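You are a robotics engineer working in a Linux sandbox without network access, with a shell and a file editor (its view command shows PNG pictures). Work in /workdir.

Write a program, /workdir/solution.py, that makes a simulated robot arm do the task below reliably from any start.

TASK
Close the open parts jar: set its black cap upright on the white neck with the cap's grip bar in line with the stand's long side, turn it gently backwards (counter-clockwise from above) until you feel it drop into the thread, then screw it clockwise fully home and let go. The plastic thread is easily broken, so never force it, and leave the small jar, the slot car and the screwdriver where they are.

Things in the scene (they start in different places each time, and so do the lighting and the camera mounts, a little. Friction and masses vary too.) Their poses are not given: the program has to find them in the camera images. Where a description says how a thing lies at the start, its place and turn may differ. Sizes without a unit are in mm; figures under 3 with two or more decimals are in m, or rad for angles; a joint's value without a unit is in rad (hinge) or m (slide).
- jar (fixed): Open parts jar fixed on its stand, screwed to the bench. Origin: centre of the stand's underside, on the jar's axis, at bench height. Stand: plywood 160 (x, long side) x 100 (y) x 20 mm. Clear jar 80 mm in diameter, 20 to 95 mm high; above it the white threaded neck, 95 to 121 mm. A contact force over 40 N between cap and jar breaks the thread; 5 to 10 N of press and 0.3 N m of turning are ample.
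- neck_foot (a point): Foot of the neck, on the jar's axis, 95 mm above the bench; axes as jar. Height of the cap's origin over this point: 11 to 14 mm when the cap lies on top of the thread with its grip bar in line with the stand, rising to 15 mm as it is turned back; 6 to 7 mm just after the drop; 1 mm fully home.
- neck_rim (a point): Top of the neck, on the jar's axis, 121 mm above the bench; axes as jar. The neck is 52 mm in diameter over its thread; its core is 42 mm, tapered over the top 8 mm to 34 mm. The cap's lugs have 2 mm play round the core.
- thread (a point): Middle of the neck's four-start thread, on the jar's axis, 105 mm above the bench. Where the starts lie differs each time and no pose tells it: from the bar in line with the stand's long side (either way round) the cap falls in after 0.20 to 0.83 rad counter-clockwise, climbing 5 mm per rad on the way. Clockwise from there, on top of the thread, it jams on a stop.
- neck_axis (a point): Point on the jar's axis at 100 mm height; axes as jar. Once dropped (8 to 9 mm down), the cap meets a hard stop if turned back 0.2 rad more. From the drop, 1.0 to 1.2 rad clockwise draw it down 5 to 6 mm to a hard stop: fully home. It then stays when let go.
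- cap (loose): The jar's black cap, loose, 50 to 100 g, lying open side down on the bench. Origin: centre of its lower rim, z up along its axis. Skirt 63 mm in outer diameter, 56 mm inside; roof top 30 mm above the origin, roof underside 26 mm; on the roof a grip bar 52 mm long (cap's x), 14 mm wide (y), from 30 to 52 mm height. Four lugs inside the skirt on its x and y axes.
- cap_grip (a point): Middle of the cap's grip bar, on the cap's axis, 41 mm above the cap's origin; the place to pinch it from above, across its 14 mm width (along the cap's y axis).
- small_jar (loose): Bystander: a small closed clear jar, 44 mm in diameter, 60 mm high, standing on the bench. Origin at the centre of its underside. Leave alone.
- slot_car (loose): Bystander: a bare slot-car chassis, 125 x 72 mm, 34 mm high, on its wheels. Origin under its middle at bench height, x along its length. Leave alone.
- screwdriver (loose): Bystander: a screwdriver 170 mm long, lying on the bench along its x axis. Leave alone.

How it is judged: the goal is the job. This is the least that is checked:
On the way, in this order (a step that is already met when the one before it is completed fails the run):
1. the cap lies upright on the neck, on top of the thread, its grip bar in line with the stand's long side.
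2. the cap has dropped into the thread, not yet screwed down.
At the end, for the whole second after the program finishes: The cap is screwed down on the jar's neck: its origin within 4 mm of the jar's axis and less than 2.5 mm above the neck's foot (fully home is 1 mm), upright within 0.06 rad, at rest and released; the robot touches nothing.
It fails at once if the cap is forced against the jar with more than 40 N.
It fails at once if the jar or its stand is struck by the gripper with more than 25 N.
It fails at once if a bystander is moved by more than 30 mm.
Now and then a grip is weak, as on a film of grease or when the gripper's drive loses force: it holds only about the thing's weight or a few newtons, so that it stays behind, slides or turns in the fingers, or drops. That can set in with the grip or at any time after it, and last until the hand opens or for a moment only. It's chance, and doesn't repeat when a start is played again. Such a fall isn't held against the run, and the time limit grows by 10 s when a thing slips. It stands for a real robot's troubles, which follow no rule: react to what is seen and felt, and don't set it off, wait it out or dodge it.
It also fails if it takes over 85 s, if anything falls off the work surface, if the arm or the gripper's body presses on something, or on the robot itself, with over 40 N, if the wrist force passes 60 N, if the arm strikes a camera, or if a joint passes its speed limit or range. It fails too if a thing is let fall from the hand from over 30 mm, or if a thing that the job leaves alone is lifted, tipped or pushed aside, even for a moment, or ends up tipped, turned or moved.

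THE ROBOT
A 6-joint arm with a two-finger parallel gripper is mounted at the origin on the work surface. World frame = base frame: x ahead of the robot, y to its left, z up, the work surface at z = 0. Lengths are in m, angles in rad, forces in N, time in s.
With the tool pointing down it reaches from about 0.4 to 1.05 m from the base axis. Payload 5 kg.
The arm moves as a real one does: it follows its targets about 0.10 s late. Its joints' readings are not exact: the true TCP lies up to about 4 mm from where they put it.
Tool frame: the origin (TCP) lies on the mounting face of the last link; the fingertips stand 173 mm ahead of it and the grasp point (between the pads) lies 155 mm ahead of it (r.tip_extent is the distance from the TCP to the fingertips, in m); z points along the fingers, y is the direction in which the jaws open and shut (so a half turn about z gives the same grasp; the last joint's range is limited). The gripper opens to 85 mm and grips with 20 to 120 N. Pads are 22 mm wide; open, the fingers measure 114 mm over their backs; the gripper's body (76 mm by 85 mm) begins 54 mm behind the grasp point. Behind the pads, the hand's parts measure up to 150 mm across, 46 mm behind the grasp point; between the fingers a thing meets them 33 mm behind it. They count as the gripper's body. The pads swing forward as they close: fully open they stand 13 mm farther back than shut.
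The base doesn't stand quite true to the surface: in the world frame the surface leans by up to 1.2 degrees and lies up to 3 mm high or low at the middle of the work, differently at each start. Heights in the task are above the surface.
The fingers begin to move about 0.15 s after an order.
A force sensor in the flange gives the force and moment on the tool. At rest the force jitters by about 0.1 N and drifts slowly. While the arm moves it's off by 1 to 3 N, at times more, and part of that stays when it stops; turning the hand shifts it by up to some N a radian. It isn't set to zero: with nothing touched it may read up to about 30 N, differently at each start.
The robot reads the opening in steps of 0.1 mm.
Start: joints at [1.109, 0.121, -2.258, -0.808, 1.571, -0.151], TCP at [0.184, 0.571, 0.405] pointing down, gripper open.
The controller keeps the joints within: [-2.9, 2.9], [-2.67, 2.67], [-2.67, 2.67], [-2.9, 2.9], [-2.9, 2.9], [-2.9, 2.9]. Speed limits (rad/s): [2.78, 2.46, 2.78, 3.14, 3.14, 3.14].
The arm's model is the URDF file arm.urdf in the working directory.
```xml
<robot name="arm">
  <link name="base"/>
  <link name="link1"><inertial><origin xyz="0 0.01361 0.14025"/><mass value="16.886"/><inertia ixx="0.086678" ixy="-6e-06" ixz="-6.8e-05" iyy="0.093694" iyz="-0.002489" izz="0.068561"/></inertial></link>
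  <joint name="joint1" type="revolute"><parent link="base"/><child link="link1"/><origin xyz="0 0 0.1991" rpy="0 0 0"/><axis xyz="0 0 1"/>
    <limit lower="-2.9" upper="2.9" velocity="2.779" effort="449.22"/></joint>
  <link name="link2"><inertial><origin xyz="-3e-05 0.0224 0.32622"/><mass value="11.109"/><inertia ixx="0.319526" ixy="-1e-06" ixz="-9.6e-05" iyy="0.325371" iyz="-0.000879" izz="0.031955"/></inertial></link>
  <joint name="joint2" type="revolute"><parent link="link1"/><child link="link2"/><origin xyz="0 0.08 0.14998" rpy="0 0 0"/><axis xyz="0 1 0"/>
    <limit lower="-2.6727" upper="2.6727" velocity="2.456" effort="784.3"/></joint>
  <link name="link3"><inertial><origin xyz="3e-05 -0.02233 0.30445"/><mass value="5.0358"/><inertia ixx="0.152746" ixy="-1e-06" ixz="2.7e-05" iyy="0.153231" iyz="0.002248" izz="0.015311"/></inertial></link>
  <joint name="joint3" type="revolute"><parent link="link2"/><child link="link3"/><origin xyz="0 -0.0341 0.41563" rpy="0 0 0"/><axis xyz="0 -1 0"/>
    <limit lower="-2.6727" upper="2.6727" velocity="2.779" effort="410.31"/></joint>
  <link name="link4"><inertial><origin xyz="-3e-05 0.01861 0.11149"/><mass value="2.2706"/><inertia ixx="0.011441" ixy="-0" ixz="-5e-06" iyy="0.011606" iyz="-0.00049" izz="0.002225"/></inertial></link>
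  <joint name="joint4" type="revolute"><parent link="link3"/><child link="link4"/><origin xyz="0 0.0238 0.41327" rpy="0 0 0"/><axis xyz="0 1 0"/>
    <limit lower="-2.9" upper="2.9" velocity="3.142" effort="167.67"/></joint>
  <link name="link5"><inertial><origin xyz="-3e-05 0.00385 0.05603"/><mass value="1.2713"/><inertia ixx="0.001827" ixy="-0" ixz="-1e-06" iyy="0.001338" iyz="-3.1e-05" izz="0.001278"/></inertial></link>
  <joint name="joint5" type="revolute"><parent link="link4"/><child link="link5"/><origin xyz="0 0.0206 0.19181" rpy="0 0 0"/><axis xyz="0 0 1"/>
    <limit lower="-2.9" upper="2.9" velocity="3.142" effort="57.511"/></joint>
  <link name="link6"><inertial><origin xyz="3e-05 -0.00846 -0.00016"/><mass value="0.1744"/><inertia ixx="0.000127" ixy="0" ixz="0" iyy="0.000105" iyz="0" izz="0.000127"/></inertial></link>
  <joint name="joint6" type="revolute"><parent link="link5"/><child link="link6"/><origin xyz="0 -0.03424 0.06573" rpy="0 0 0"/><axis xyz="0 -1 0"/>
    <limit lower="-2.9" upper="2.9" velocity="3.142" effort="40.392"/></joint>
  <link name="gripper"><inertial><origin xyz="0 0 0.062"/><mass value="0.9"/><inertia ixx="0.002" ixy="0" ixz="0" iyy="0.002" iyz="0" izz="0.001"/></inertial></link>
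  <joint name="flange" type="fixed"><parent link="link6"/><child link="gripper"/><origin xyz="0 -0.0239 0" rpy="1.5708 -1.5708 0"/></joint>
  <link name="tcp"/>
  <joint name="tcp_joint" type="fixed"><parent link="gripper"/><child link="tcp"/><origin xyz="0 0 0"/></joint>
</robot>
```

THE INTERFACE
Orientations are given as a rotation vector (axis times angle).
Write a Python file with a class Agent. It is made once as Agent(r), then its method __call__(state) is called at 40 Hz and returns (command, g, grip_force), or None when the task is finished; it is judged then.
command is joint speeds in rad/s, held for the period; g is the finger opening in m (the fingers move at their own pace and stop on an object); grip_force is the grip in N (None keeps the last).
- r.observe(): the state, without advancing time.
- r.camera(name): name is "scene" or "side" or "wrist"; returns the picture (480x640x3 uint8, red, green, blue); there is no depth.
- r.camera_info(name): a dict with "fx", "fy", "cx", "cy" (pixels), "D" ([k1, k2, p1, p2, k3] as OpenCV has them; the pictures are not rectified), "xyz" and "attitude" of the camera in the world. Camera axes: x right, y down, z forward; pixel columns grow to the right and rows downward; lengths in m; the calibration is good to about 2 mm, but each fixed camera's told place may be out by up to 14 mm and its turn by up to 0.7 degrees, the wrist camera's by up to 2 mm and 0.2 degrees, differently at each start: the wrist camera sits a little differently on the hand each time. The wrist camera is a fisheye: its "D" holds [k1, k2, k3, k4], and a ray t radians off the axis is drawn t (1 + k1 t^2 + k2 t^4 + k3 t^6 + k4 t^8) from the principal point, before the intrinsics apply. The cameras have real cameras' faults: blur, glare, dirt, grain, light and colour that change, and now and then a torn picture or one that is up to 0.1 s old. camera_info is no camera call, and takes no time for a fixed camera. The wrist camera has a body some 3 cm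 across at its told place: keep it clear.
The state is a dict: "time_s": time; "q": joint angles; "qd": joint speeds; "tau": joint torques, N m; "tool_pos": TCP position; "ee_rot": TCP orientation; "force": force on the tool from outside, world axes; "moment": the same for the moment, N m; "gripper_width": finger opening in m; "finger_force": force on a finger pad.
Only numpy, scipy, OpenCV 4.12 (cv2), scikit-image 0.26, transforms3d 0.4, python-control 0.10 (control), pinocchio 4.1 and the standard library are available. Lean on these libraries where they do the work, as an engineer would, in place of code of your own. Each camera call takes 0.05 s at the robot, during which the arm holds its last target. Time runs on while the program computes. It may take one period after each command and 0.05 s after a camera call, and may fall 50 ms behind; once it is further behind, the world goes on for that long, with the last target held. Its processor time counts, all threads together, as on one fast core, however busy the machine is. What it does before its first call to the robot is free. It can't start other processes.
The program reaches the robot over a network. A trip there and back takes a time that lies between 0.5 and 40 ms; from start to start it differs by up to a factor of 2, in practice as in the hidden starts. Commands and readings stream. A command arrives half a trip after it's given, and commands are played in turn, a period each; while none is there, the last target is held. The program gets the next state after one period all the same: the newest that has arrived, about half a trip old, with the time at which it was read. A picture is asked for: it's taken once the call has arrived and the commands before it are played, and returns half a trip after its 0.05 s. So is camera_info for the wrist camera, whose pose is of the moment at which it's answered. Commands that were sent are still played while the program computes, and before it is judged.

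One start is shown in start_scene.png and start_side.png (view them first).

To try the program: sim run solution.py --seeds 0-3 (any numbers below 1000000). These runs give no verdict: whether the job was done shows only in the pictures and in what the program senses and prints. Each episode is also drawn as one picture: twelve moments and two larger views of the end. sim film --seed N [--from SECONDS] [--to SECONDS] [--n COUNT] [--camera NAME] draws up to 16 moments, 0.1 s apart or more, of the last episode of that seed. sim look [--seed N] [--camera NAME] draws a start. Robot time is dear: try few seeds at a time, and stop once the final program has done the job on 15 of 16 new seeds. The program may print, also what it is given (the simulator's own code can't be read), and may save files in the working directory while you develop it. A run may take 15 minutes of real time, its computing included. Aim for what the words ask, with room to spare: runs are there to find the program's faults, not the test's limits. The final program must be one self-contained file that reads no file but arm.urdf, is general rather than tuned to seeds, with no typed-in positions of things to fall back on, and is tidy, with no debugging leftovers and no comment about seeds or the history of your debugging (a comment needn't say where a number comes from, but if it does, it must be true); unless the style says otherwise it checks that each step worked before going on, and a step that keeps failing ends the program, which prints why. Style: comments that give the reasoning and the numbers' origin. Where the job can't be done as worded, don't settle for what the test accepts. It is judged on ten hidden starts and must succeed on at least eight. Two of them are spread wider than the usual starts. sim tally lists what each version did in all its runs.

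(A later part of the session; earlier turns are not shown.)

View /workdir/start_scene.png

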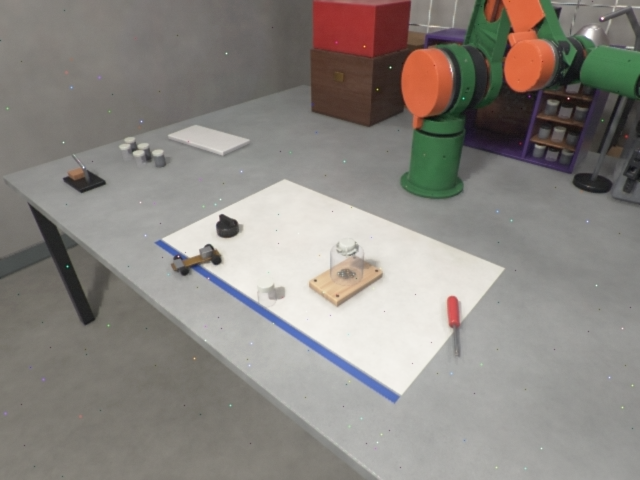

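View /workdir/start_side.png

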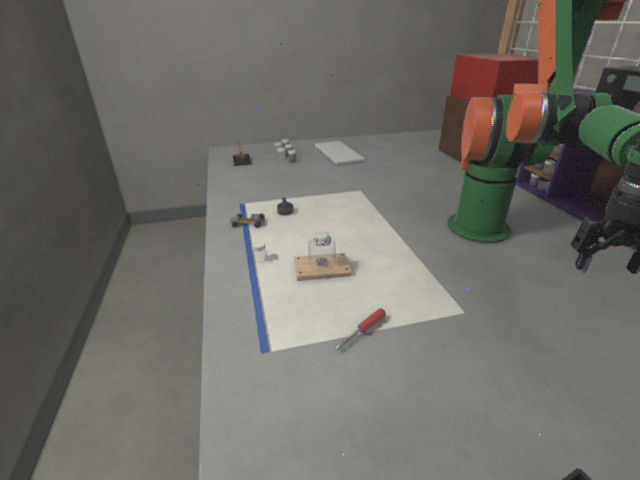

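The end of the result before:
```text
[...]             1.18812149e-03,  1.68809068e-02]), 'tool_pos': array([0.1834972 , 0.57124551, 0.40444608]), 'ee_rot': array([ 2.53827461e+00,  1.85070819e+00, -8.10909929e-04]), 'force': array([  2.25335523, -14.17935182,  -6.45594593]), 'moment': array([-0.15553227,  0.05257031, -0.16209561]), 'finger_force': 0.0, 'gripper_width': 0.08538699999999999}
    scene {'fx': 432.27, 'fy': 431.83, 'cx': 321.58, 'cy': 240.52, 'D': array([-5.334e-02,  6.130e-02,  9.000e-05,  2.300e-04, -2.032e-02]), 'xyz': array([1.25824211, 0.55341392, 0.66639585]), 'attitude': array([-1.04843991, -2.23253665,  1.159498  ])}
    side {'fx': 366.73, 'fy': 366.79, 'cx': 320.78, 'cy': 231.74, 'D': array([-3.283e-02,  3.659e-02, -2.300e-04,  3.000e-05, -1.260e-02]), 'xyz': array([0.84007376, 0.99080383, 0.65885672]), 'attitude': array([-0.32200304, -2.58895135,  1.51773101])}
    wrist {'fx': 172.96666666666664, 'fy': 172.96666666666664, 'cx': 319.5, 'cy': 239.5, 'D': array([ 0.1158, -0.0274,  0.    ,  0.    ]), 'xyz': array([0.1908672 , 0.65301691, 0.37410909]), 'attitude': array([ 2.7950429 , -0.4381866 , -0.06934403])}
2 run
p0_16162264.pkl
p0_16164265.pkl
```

```bash
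cd /workdir; cat > dev/a.py <<'EOF'
import pickle,glob,numpy as np,cv2
from scipy.spatial.transform import Rotation as Ro
np.set_printoptions(precision=4,suppress=True)
for f in sorted(glob.glob('data/p0*')):
    d=pickle.load(open(f,'rb')); st=d['st']
    R=Ro.from_rotvec(st['ee_rot']).as_matrix(); i=d['wrist'][1]
    print(R); print(R.T@(i['xyz']-st['tool_pos'])); print(R.T@Ro.from_rotvec(i['attitude']).as_matrix())
    im,i=d['scene']
    K=np.array([[i['fx'],0,i['cx']],[0,i['fy'],i['cy']],[0,0,1]]);Rc=Ro.from_rotvec(i['attitude']).as_matrix()
    X,Y=np.meshgrid(np.arange(0.2,1.1,.002),np.arange(0.6,-0.6,-.002))
    P=(np.stack([X,Y,0*X],-1).reshape(-1,3)-i['xyz'])@Rc
    uv=cv2.projectPoints(P,np.zeros(3),np.zeros(3),K,i['D'])[0].reshape(*X.shape,2).astype('f4')
    cv2.imwrite(f[:-4]+'.png',cv2.remap(im,uv,None,cv2.INTER_LINEAR)[...,::-1])
ims=[cv2.imread(f) for f in sorted(glob.glob('data/p0*.png'))]
cv2.imwrite('pics/t.png',np.hstack(ims))
EOF
python dev/a.py; for s in 3 4 5 6 7 8 9 10 11 12 13 14; do sim look --seed $s; done; python -c "
import cv2,numpy as np
ims=[cv2.imread('pics/look_%d.png'%i)[140:440,100:580] for i in range(4,16)]
cv2.imwrite('pics/t2.png',np.vstack([np.hstack(ims[i*3:i*3+3]) for i in range(4)]))"
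```

View /workdir/pics/t.png

View /workdir/pics/t2.png

```text
[[ 0.3058  0.9521 -0.0003]
 [ 0.9521 -0.3058 -0.0005]
 [-0.0006 -0.0001 -1.    ]]
[ 0.0801 -0.018   0.0303]
[[-0.0002 -0.9509 -0.3096]
 [ 1.     -0.0003  0.0002]
 [-0.0003 -0.3096  0.9509]]
[[ 0.3058  0.9521 -0.0003]
 [ 0.9521 -0.3058 -0.0005]
 [-0.0006 -0.0001 -1.    ]]
[ 0.0801 -0.018   0.0303]
[[-0.0002 -0.9509 -0.3096]
 [ 1.     -0.0003  0.0003]
 [-0.0003 -0.3096  0.9509]]
picture: /workdir/pics/look_4.png
picture: /workdir/pics/look_5.png
picture: /workdir/pics/look_6.png
picture: /workdir/pics/look_7.png
picture: /workdir/pics/look_8.png
picture: /workdir/pics/look_9.png
picture: /workdir/pics/look_10.png
picture: /workdir/pics/look_11.png
picture: /workdir/pics/look_12.png
picture: /workdir/pics/look_13.png
picture: /workdir/pics/look_14.png
picture: /workdir/pics/look_15.png
```

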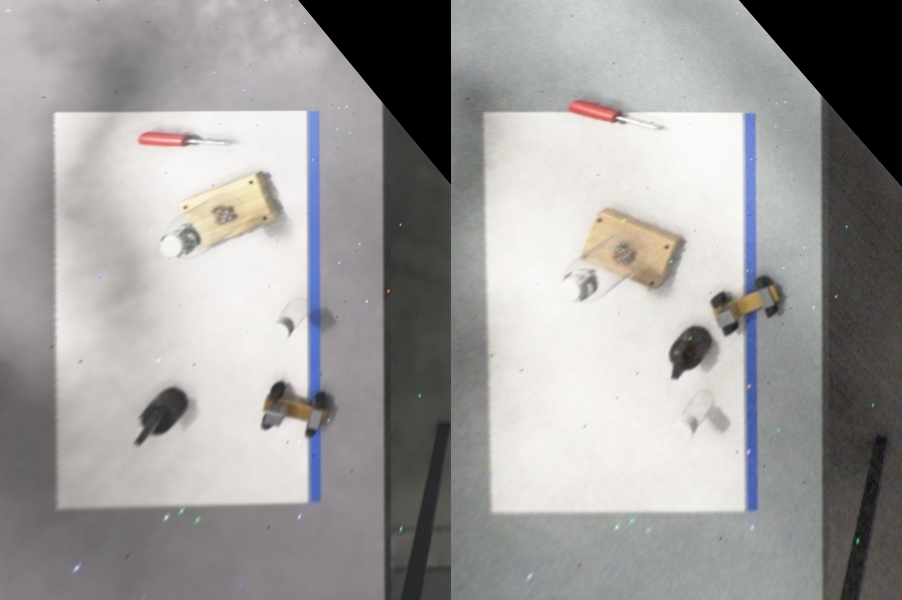

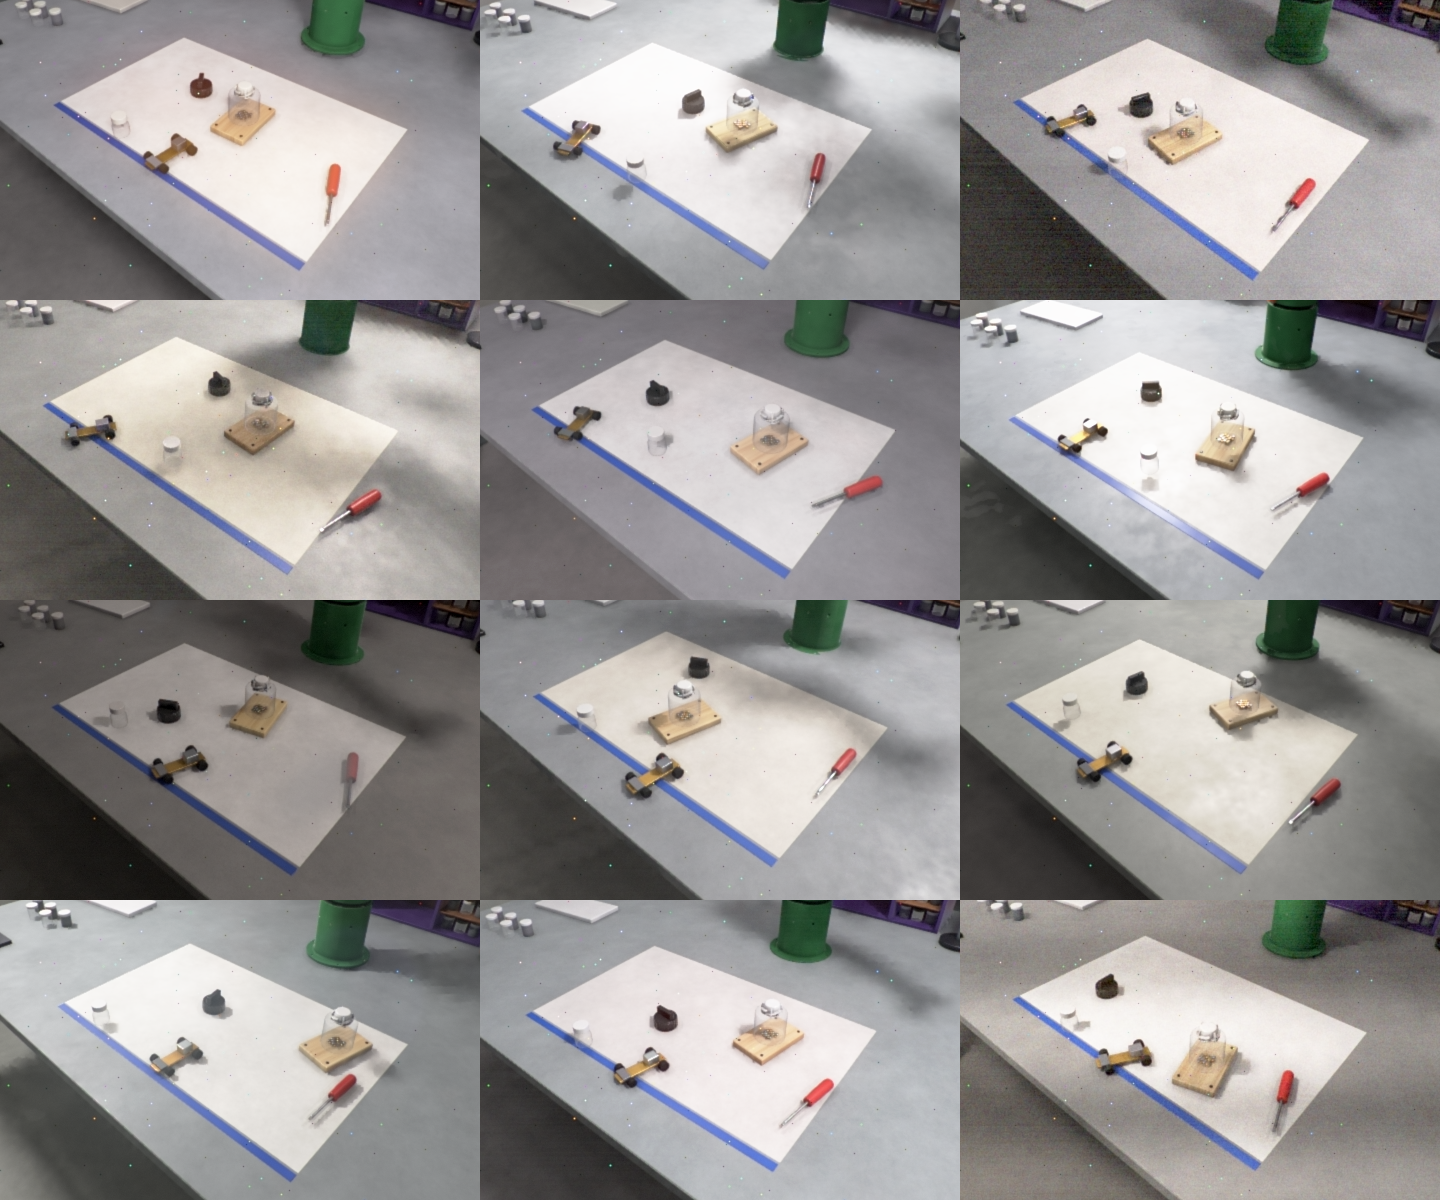

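```bash
cd /workdir; cat > dev/probe1.py <<'EOF'
import numpy as np, cv2, pickle, time, pinocchio as pin
from scipy.spatial.transform import Rotation as Ro
DT=0.025
def down(y): c,s=np.cos(y),np.sin(y); return np.array([[c,s,0],[s,-c,0],[0,0,-1.]])
def top(im,i,z):
    K=np.array([[i['fx'],0,i['cx']],[0,i['fy'],i['cy']],[0,0,1]]);Rc=Ro.from_rotvec(i['attitude']).as_matrix()
    X,Y=np.meshgrid(np.arange(0.33,.8,.003),np.arange(-0.37,0.35,.003))
    P=(np.stack([X,Y,0*X+z],-1).reshape(-1,3)-i['xyz'])@Rc
    uv=cv2.projectPoints(P,np.zeros(3),np.zeros(3),K,i['D'])[0].reshape(*X.shape,2).astype('f4')
    return cv2.remap(im,uv,None,cv2.INTER_LINEAR).astype('f4'),X,Y
class Agent:
    def __init__(s, r):
        s.r=r; s.m=pin.buildModelFromUrdf('arm.urdf'); s.d=s.m.createData(); s.f=s.m.getFrameId('tcp')
        s.plan=s.run(); s.log=[]; s.shots=[]; s.g=0.085
    def __call__(s,st):
        s.s=st
        return next(s.plan,None)
    def step(s):
        R=down(s.yaw); T=pin.SE3(R,s.p-R[:,2]*0.1734); q=s.q.copy()
        for k in range(3):
            J=pin.computeFrameJacobian(s.m,s.d,q,s.f,pin.LOCAL); pin.framesForwardKinematics(s.m,s.d,q)
            q+=np.linalg.solve(J,pin.log6(s.d.oMf[s.f].actInv(T)).vector)
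        v=(q-s.q)/DT; s.q=q; s.log.append((s.s,q))
        return v,s.g,40
    def move(s,p,yaw,v=0.35):
        p0,y0=s.p.copy(),s.yaw;p=np.array(p)
        n=int(max(np.linalg.norm(p-p0)/v,abs(yaw-y0)/1.1,0.5)/DT)
        for k in range(1,n+1):
            u=k/n;u=u**3*(10-15*u+6*u*u); s.p=p0+(p-p0)*u;s.yaw=y0+(yaw-y0)*u
            yield s.step()
    def shot(s,tag):
        for k in range(12): yield s.step()
        im=s.r.camera('wrist'); i=s.r.camera_info('wrist'); s.shots.append((tag,im,i,s.r.observe()))
    def run(s):
        s.q=s.s['q'].copy(); R=Ro.from_rotvec(s.s['ee_rot']).as_matrix(); s.p=s.s['tool_pos']+R[:,2]*.1734; s.yaw=np.arctan2(R[1,0],R[0,0])
        D=[];W=[]
        for n in ['scene','side']:
            im=s.r.camera(n);i=s.r.camera_info(n); s.shots.append((n,im,i,s.s))
            t,X,Y=top(im,i,0.022); t/=np.median(t,(0,1))
            D.append(cv2.GaussianBlur(t.mean(2),(0,0),6)); W.append(cv2.blur(((t[...,0]+t[...,1])/2-t[...,2]>0.15).astype('f4'),(35,35)))
        k=np.argmin(D[0]+D[1]); cap=np.array([X.flat[k],Y.flat[k],0]); k=np.argmax(W[0]+W[1]); jar=np.array([X.flat[k],Y.flat[k],0])
        print(cap,jar)
        s.g=0.04
        yield from s.move([0.5,0.0,0.24],0); yield from s.shot('survey')
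        for dy in (-1.57,0,1.57):
            yield from s.move(jar+[0,0,0.16],dy); yield from s.shot('jar')
        yield from s.move(jar+[-0.08,0,0.16],0); yield from s.shot('jar')
        yield from s.move(cap+[0,0,0.16],0); yield from s.shot('cap')
        for dy in (1.57,0,-1.57):
            yield from s.move(cap+[0,0,0.08],dy); yield from s.shot('cap')
        pickle.dump((s.shots,s.log),open('data/p1_%d_%d.pkl'%(cap[0]*1000,jar[0]*1000),'wb'))
EOF
sim run dev/probe1.py --seeds 3-6; ls data
cat > dev/show.py <<'EOF'
import pickle,sys,cv2,numpy as np
shots,log=pickle.load(open(sys.argv[1],'rb'))
ims=[s[1][...,::-1] for s in shots if s[0] not in('scene','side')]
ims=[cv2.resize(i[60:360,120:520],None,fx=1.5,fy=1.5,interpolation=cv2.INTER_CUBIC) for i in ims]
while len(ims)%3: ims.append(ims[0]*0)
cv2.imwrite(sys.argv[2],np.vstack([np.hstack(ims[i:i+3]) for i in range(0,len(ims),3)]))
EOF
k=0; for f in data/p1_*.pkl; do python dev/show.py $f pics/t$k.png; k=$((k+1)); done
```

View /workdir/pics/t0.png

View /workdir/pics/t1.png

```text
seed 3: ran (17.38 s)
  peaks (forces smoothed over 0.04 s; joint_speed as a share of its limit): {'wrist_N': 3.17, 'joint_speed': 0.7}
  printed:
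    [ 0.738 -0.001  0.   ] [0.579 0.053 0.   ]
seed 4: ran (17.13 s)
  peaks (forces smoothed over 0.04 s; joint_speed as a share of its limit): {'wrist_N': 4.11, 'joint_speed': 0.75}
  printed:
    [ 0.513 -0.052  0.   ] [0.501 0.125 0.   ]
seed 5: ran (17.17 s)
  peaks (forces smoothed over 0.04 s; joint_speed as a share of its limit): {'wrist_N': 4.07, 'joint_speed': 0.69}
  printed:
    [ 0.615 -0.142  0.   ] [0.651 0.038 0.   ]
seed 6: ran (17.32 s)
  peaks (forces smoothed over 0.04 s; joint_speed as a share of its limit): {'wrist_N': 3.62, 'joint_speed': 0.76}
  printed:
    [ 0.456 -0.091  0.   ] [0.501 0.131 0.   ]
seed 3 drawn, picture: /workdir/pics/film_6_3.png
seed 4 drawn, picture: /workdir/pics/film_6_4.png
seed 5 drawn, picture: /workdir/pics/film_6_5.png
seed 6 drawn, picture: /workdir/pics/film_6_6.png
4 run
p0_16162264.pkl
p0_16162264.png
p0_16164265.pkl
p0_16164265.png
p1_456_501.pkl
p1_513_501.pkl
p1_615_651.pkl
p1_738_579.pkl
```

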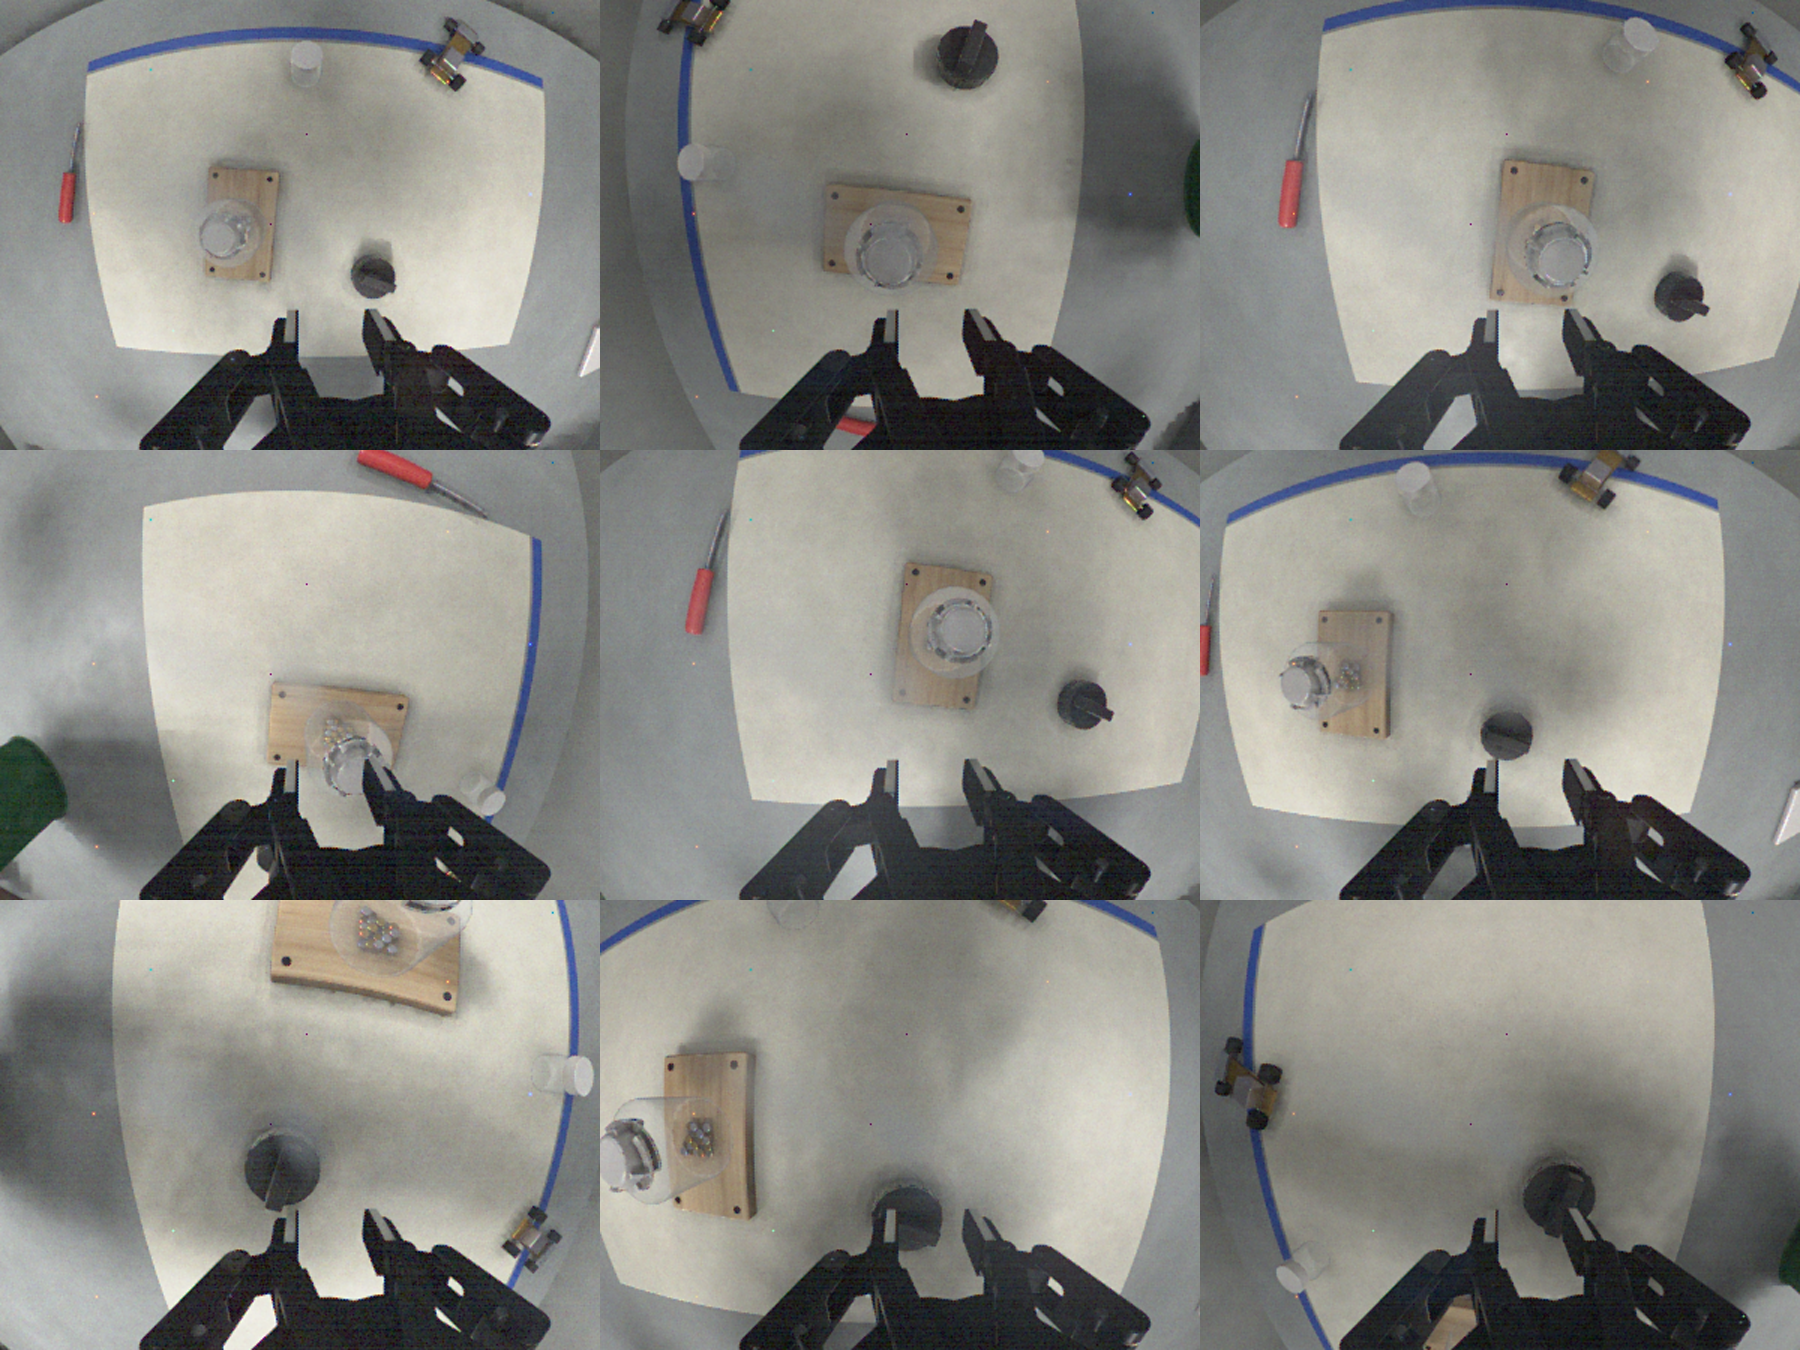

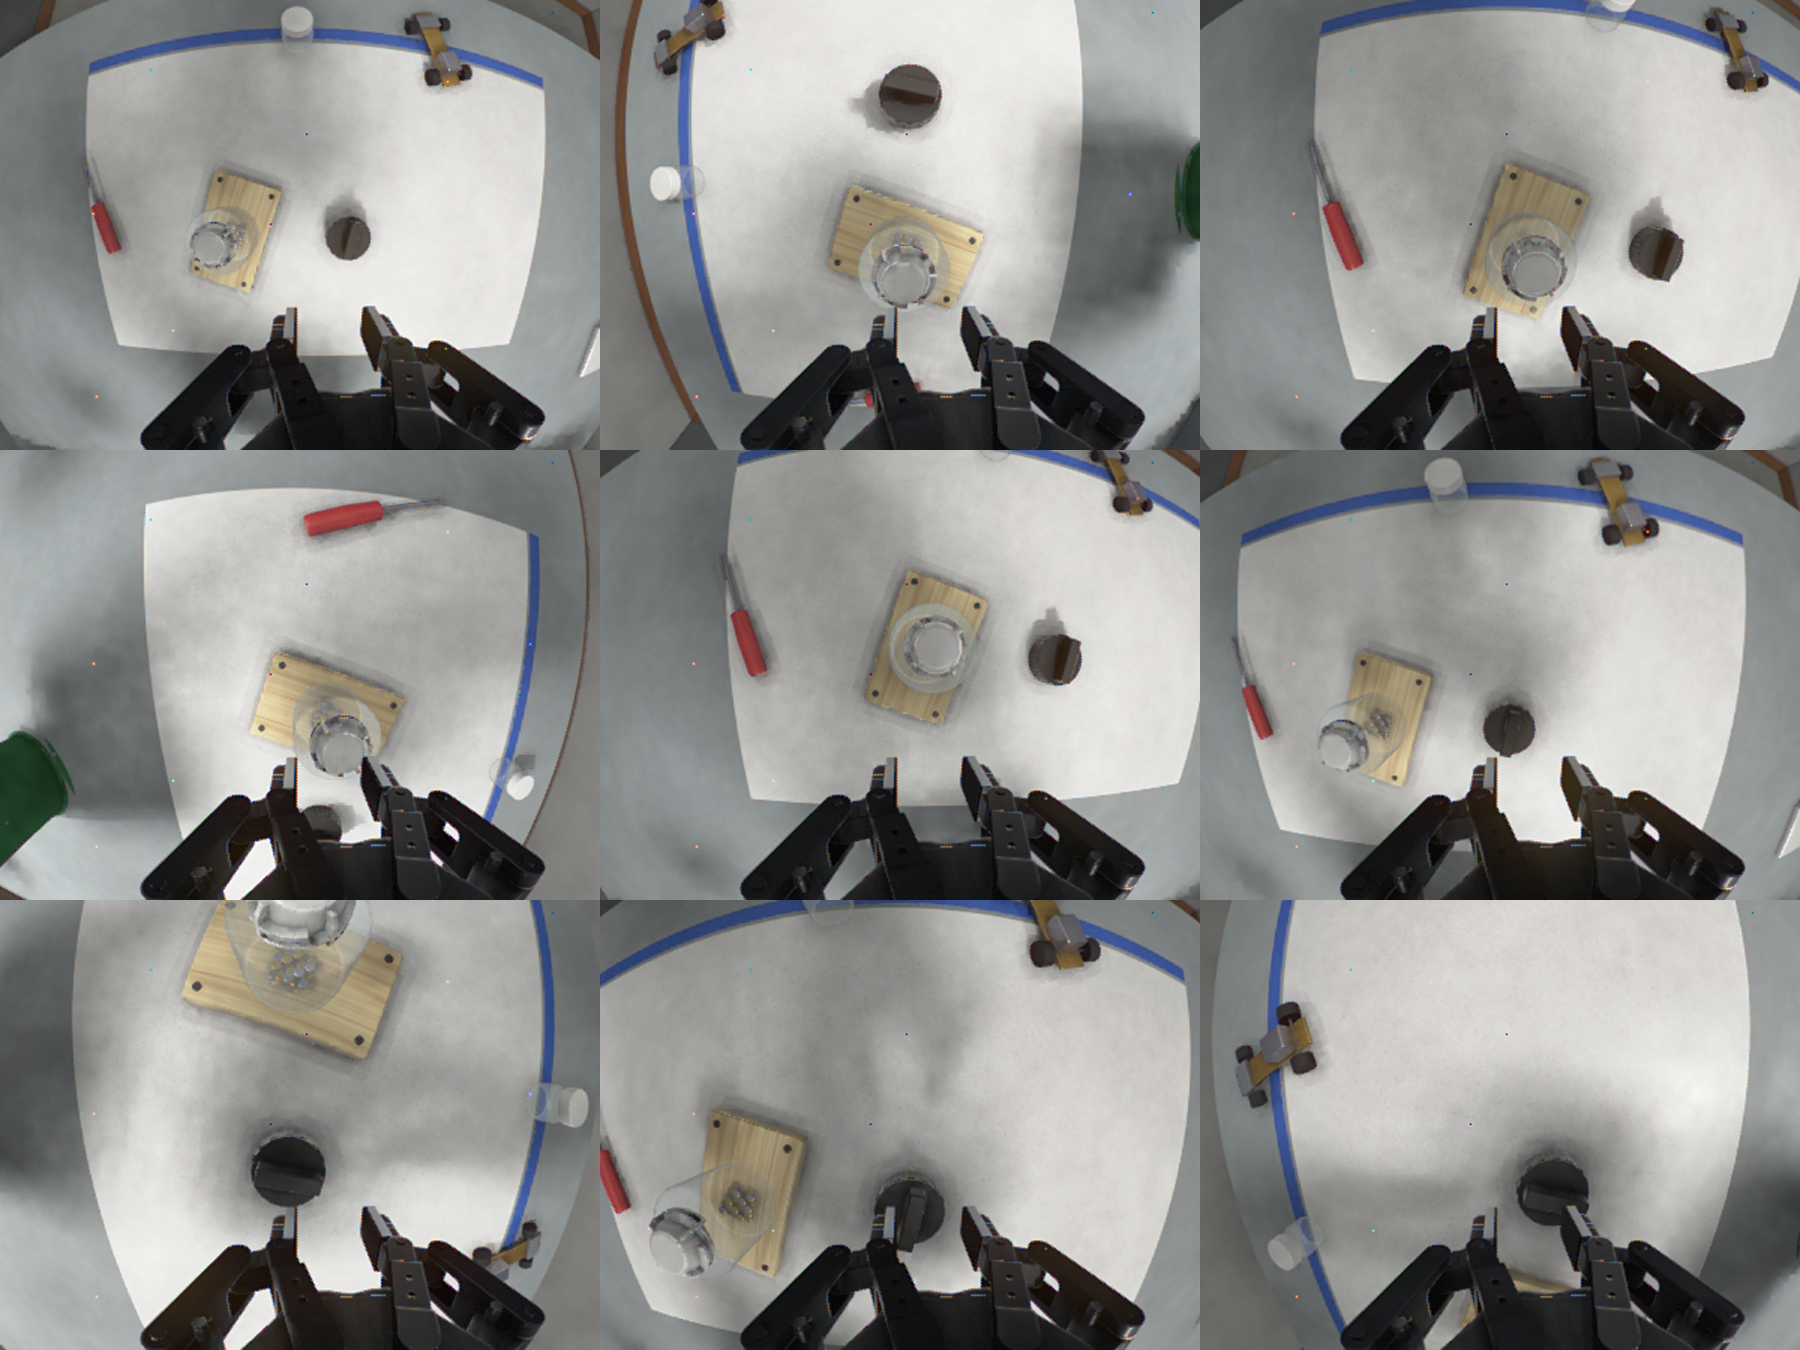

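```bash
cd /workdir; python -c "import matplotlib; print(matplotlib.__version__)"; cat > dev/plot.py <<'EOF'
import numpy as np,cv2
def plot(t,rows,fn,W=1500,H=190,marks=()):
    out=[]
    cols=[(0,0,220),(0,150,0),(220,0,0),(0,140,200),(160,0,160),(0,0,0)]
    for name,Y in rows:
        Y=np.asarray(Y,float).reshape(len(t),-1); im=np.full((H,W,3),255,np.uint8)
        lo,hi=np.nanmin(Y),np.nanmax(Y); hi+=1e-9
        X=lambda x:70+(x-t[0])/(t[-1]-t[0])*(W-80)
        for v in np.linspace(lo,hi,5):
            y=int(H-12-(v-lo)/(hi-lo)*(H-30)); cv2.line(im,(70,y),(W,y),(225,)*3); cv2.putText(im,'%.4g'%v,(0,y+4),0,.42,(0,0,0))
        for s in np.arange(np.ceil(t[0]),t[-1]):
            cv2.line(im,(int(X(s)),0),(int(X(s)),H),(230,)*3); cv2.putText(im,'%d'%s,(int(X(s)),H-1),0,.35,(0,0,0))
        for k in range(Y.shape[1]):
            cv2.polylines(im,[np.c_[X(t),H-12-(Y[:,k]-lo)/(hi-lo)*(H-30)].astype('i4')],False,cols[k%6],1,cv2.LINE_AA)
        cv2.putText(im,name,(80,13),0,.5,(0,0,0)); out.append(im)
    cv2.imwrite(fn,np.vstack(out))
EOF
cat > dev/b.py <<'EOF'
import pickle,glob,numpy as np
from plot import plot
rows=[]
for k,f in enumerate(sorted(glob.glob('data/p1*pkl'))[:2]):
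    shots,log=pickle.load(open(f,'rb'))
    g=lambda n:np.array([l[0][n] for l in log]); t=g('time_s'); qc=np.array([l[1] for l in log])
    F=g('force');M=g('moment')
    plot(t,[('q',g('q')),('qerr',np.clip(g('q')-qc,-.003,.003)),('F',F-F[0]),('M',M-M[0]),('w',g('gripper_width')),('dt',np.gradient(t))],'pics/t%d.png'%k)
EOF
python dev/b.py
```

View /workdir/pics/t0.png

View /workdir/pics/t1.png

```text
3.11.2
```

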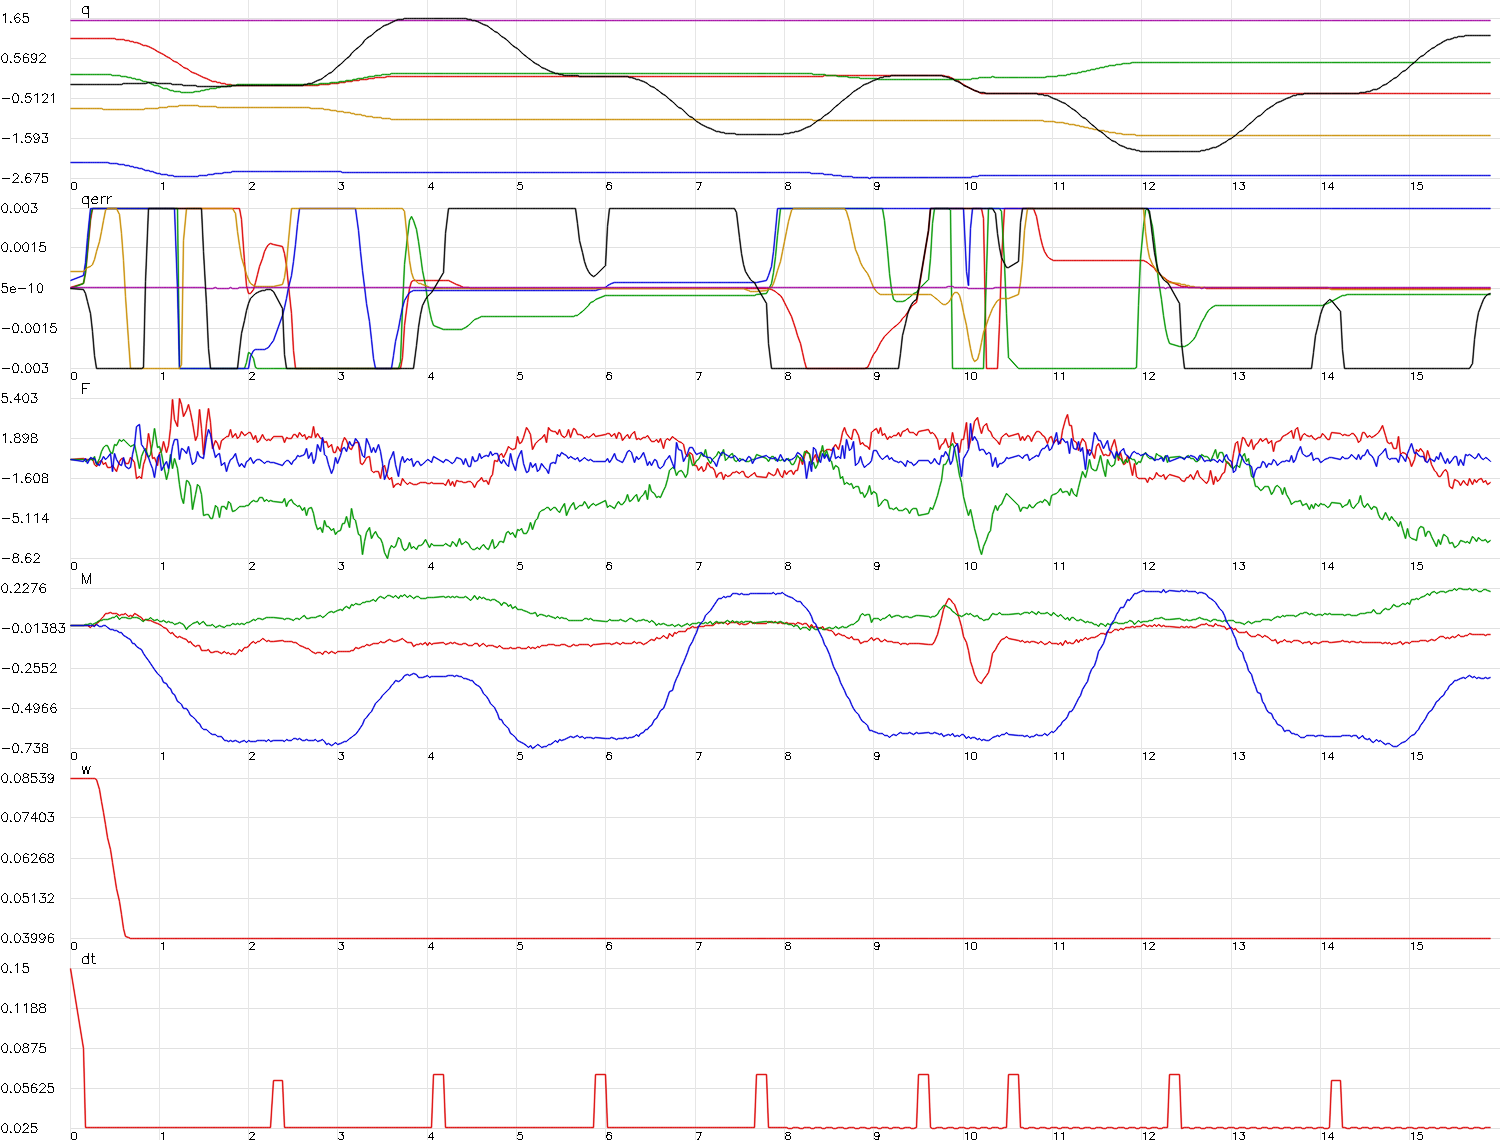

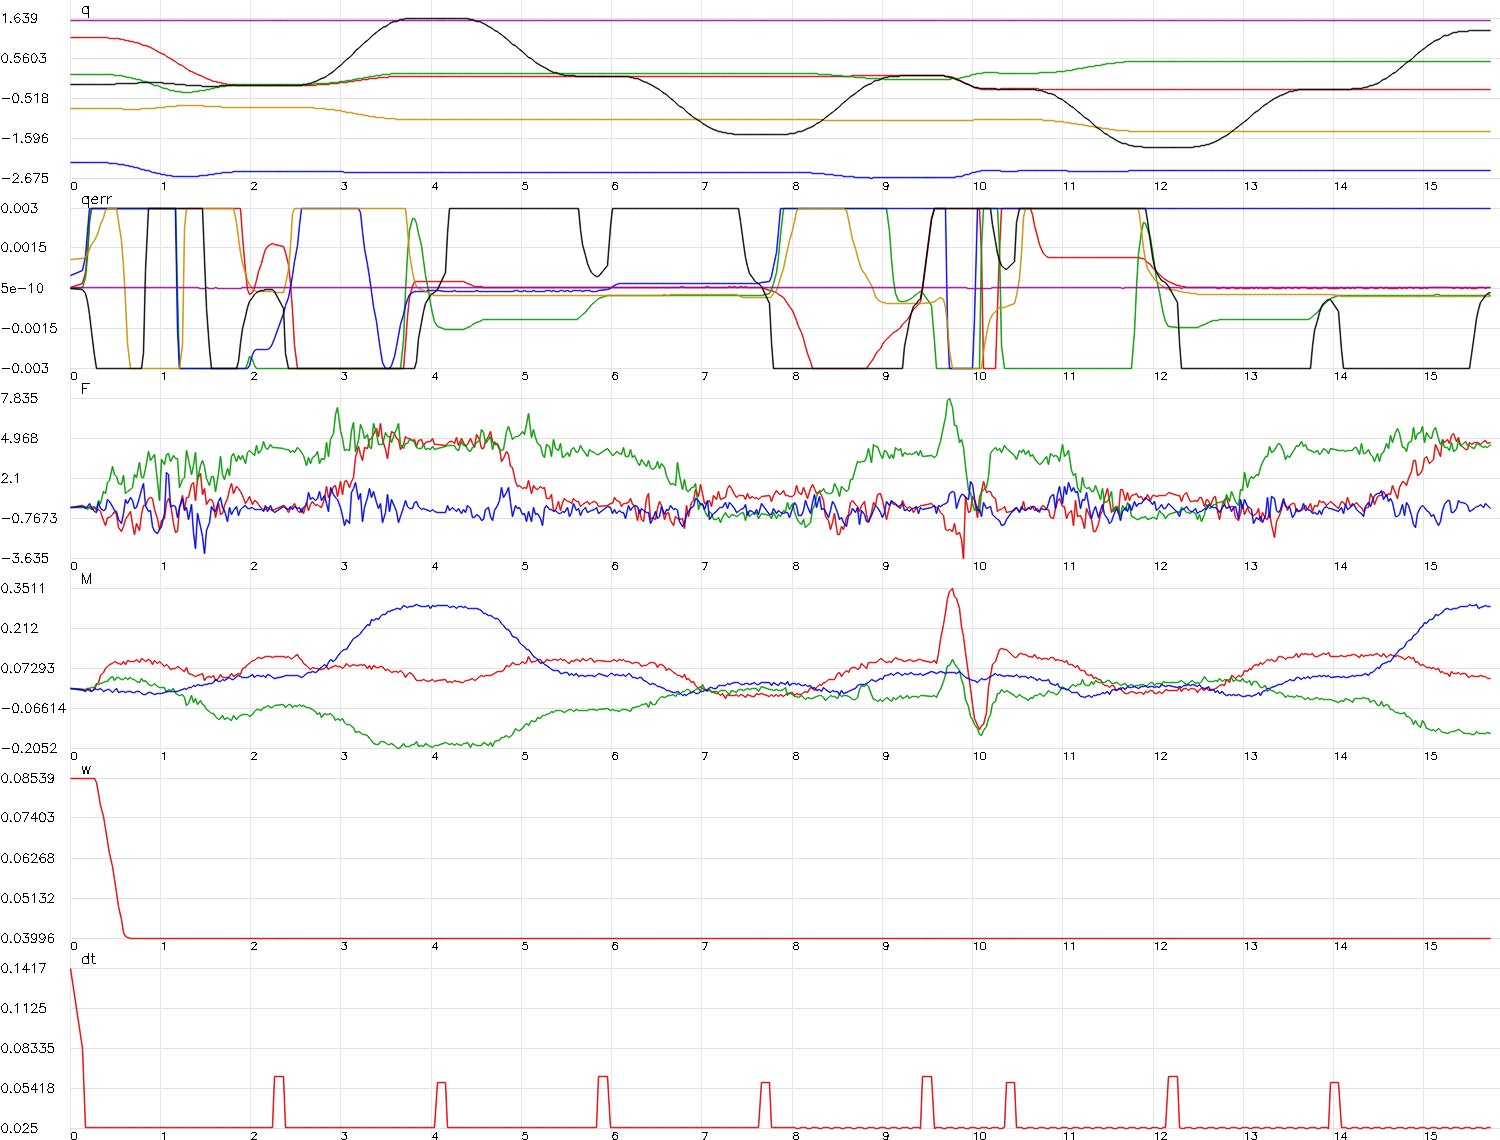

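```bash
cd /workdir; cat > dev/b.py <<'EOF'
import pickle,glob,numpy as np, matplotlib.pyplot as plt, pinocchio as pin
np.set_printoptions(precision=3,suppress=True,linewidth=150)
fig,ax=plt.subplots(4,3,figsize=(17,13))
for k,f in enumerate(sorted(glob.glob('data/p1*pkl'))):
    shots,log=pickle.load(open(f,'rb'))
    g=lambda n:np.array([l[0][n] for l in log]); t=g('time_s'); q=g('q');psi=q[:,0]-q[:,5]
    F=g('force');M=g('moment')
    ax[k,0].plot(psi,F-F[0],'.',ms=2);ax[k,1].plot(psi,M-M[0],'.',ms=2); ax[k,2].plot(t,g('tau')[:,5])
    W=np.c_[F,M]
    for A in (np.c_[psi*0+1,np.cos(psi),np.sin(psi)],np.c_[psi*0+1,np.cos(psi),np.sin(psi),np.cos(2*psi),np.sin(2*psi)]):
        c=np.linalg.lstsq(A,W,rcond=None)[0]; print((W-A@c).std(0))
    print(c)
plt.tight_layout();plt.savefig('pics/t0.png',dpi=90)
m=pin.buildModelFromUrdf('arm.urdf');d=m.createData()
for q2 in np.arange(-0.4,1.2,.15):
    q=np.array([0,q2,-2.62,0,np.pi/2,0]); q[3]=np.pi/2-q2+q[2]
    pin.framesForwardKinematics(m,d,q);T=d.oMf[m.getFrameId('tcp')];print(q,T.rotation[:,2],np.hypot(*T.translation[:2]),T.translation[2]-.1734)
EOF
python dev/b.py
```

View /workdir/pics/t0.png

```text
[0.647 0.862 0.652 0.045 0.02  0.012]
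[0.643 0.843 0.647 0.044 0.02  0.012]
[[-9.922 15.242  1.762  0.451  0.284  0.117]
 [ 4.513  1.516  1.113 -0.01  -0.042 -0.612]
 [ 0.311  3.773  0.071  0.049 -0.081  0.253]
 [-0.312 -0.943 -0.471 -0.032 -0.006 -0.006]
 [ 0.109  0.133 -0.026  0.009 -0.    -0.002]]
[0.657 0.823 0.616 0.039 0.028 0.006]
[0.654 0.8   0.614 0.039 0.028 0.006]
[[-14.81   -0.443  -5.501   0.002   0.468  -0.044]
 [ -2.332   3.717   0.204   0.132   0.026  -0.093]
 [ -2.008  -2.489   0.034  -0.026   0.093  -0.135]
 [ -0.165  -0.876  -0.083  -0.022   0.005  -0.006]
 [ -0.154   0.251  -0.154   0.005   0.002  -0.   ]]
[0.717 0.854 0.631 0.042 0.023 0.01 ]
[0.705 0.815 0.629 0.041 0.023 0.009]
[[  5.172 -21.371  -3.497  -1.273  -0.289  -0.119]
 [  0.666   3.778   0.163   0.045  -0.167   0.341]
 [ -1.381   2.052   0.082   0.211  -0.024   0.776]
 [  0.715  -1.112  -0.014  -0.036  -0.023  -0.007]
 [ -0.045   0.348  -0.141   0.003  -0.004  -0.01 ]]
[0.731 0.669 0.558 0.019 0.035 0.004]
[0.724 0.64  0.557 0.018 0.035 0.004]
[[ 6.384 -1.881  0.281 -0.04  -0.087 -0.005]
 [ 0.417  0.741 -0.144  0.045  0.006  0.004]
 [ 0.52   1.119 -0.055  0.018 -0.006 -0.049]
 [ 0.327 -0.716  0.067 -0.029 -0.01  -0.001]
 [ 0.252  0.347  0.11   0.002 -0.001 -0.001]]
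[ 0.    -0.4   -2.62  -0.649  1.571  0.   ] [ 0.  0. -1.] 0.4343723872435767 0.2505172638773086
[ 0.    -0.25  -2.62  -0.799  1.571  0.   ] [ 0.  0. -1.] 0.45198757283609303 0.22401669689078585
[ 0.    -0.1   -2.62  -0.949  1.571  0.   ] [ 0.  0. -1.] 0.46554750872130307 0.19512489284223433
[ 0.     0.05  -2.62  -1.099  1.571  0.   ] [ 0.  0. -1.] 0.4747309823576826 0.16449069936355093
[ 0.     0.2   -2.62  -1.249  1.571  0.   ] [ 0.  0. -1.] 0.47932118784871375 0.13280209439686452
[ 0.     0.35  -2.62  -1.399  1.571  0.   ] [ 0.  0. -1.] 0.47920996601143173 0.10077073569314748
[ 0.     0.5   -2.62  -1.549  1.571  0.   ] [ 0.  0. -1.] 0.47439993598980973 0.06911597851337362
[ 0.     0.65  -2.62  -1.699  1.571  0.   ] [ 0.  0. -1.] 0.4650044435115896 0.038548720460193336
[ 0.     0.8   -2.62  -1.849  1.571  0.   ] [ 0.  0. -1.] 0.4512453275956189 0.009755436250382749
[ 0.     0.95  -2.62  -1.999  1.571  0.   ] [ 0.  0. -1.] 0.43344858423102667 -0.016617239027343716
[ 0.     1.1   -2.62  -2.149  1.571  0.   ] [ 0.  0. -1.] 0.41203808236457695 -0.03997703194236263
```

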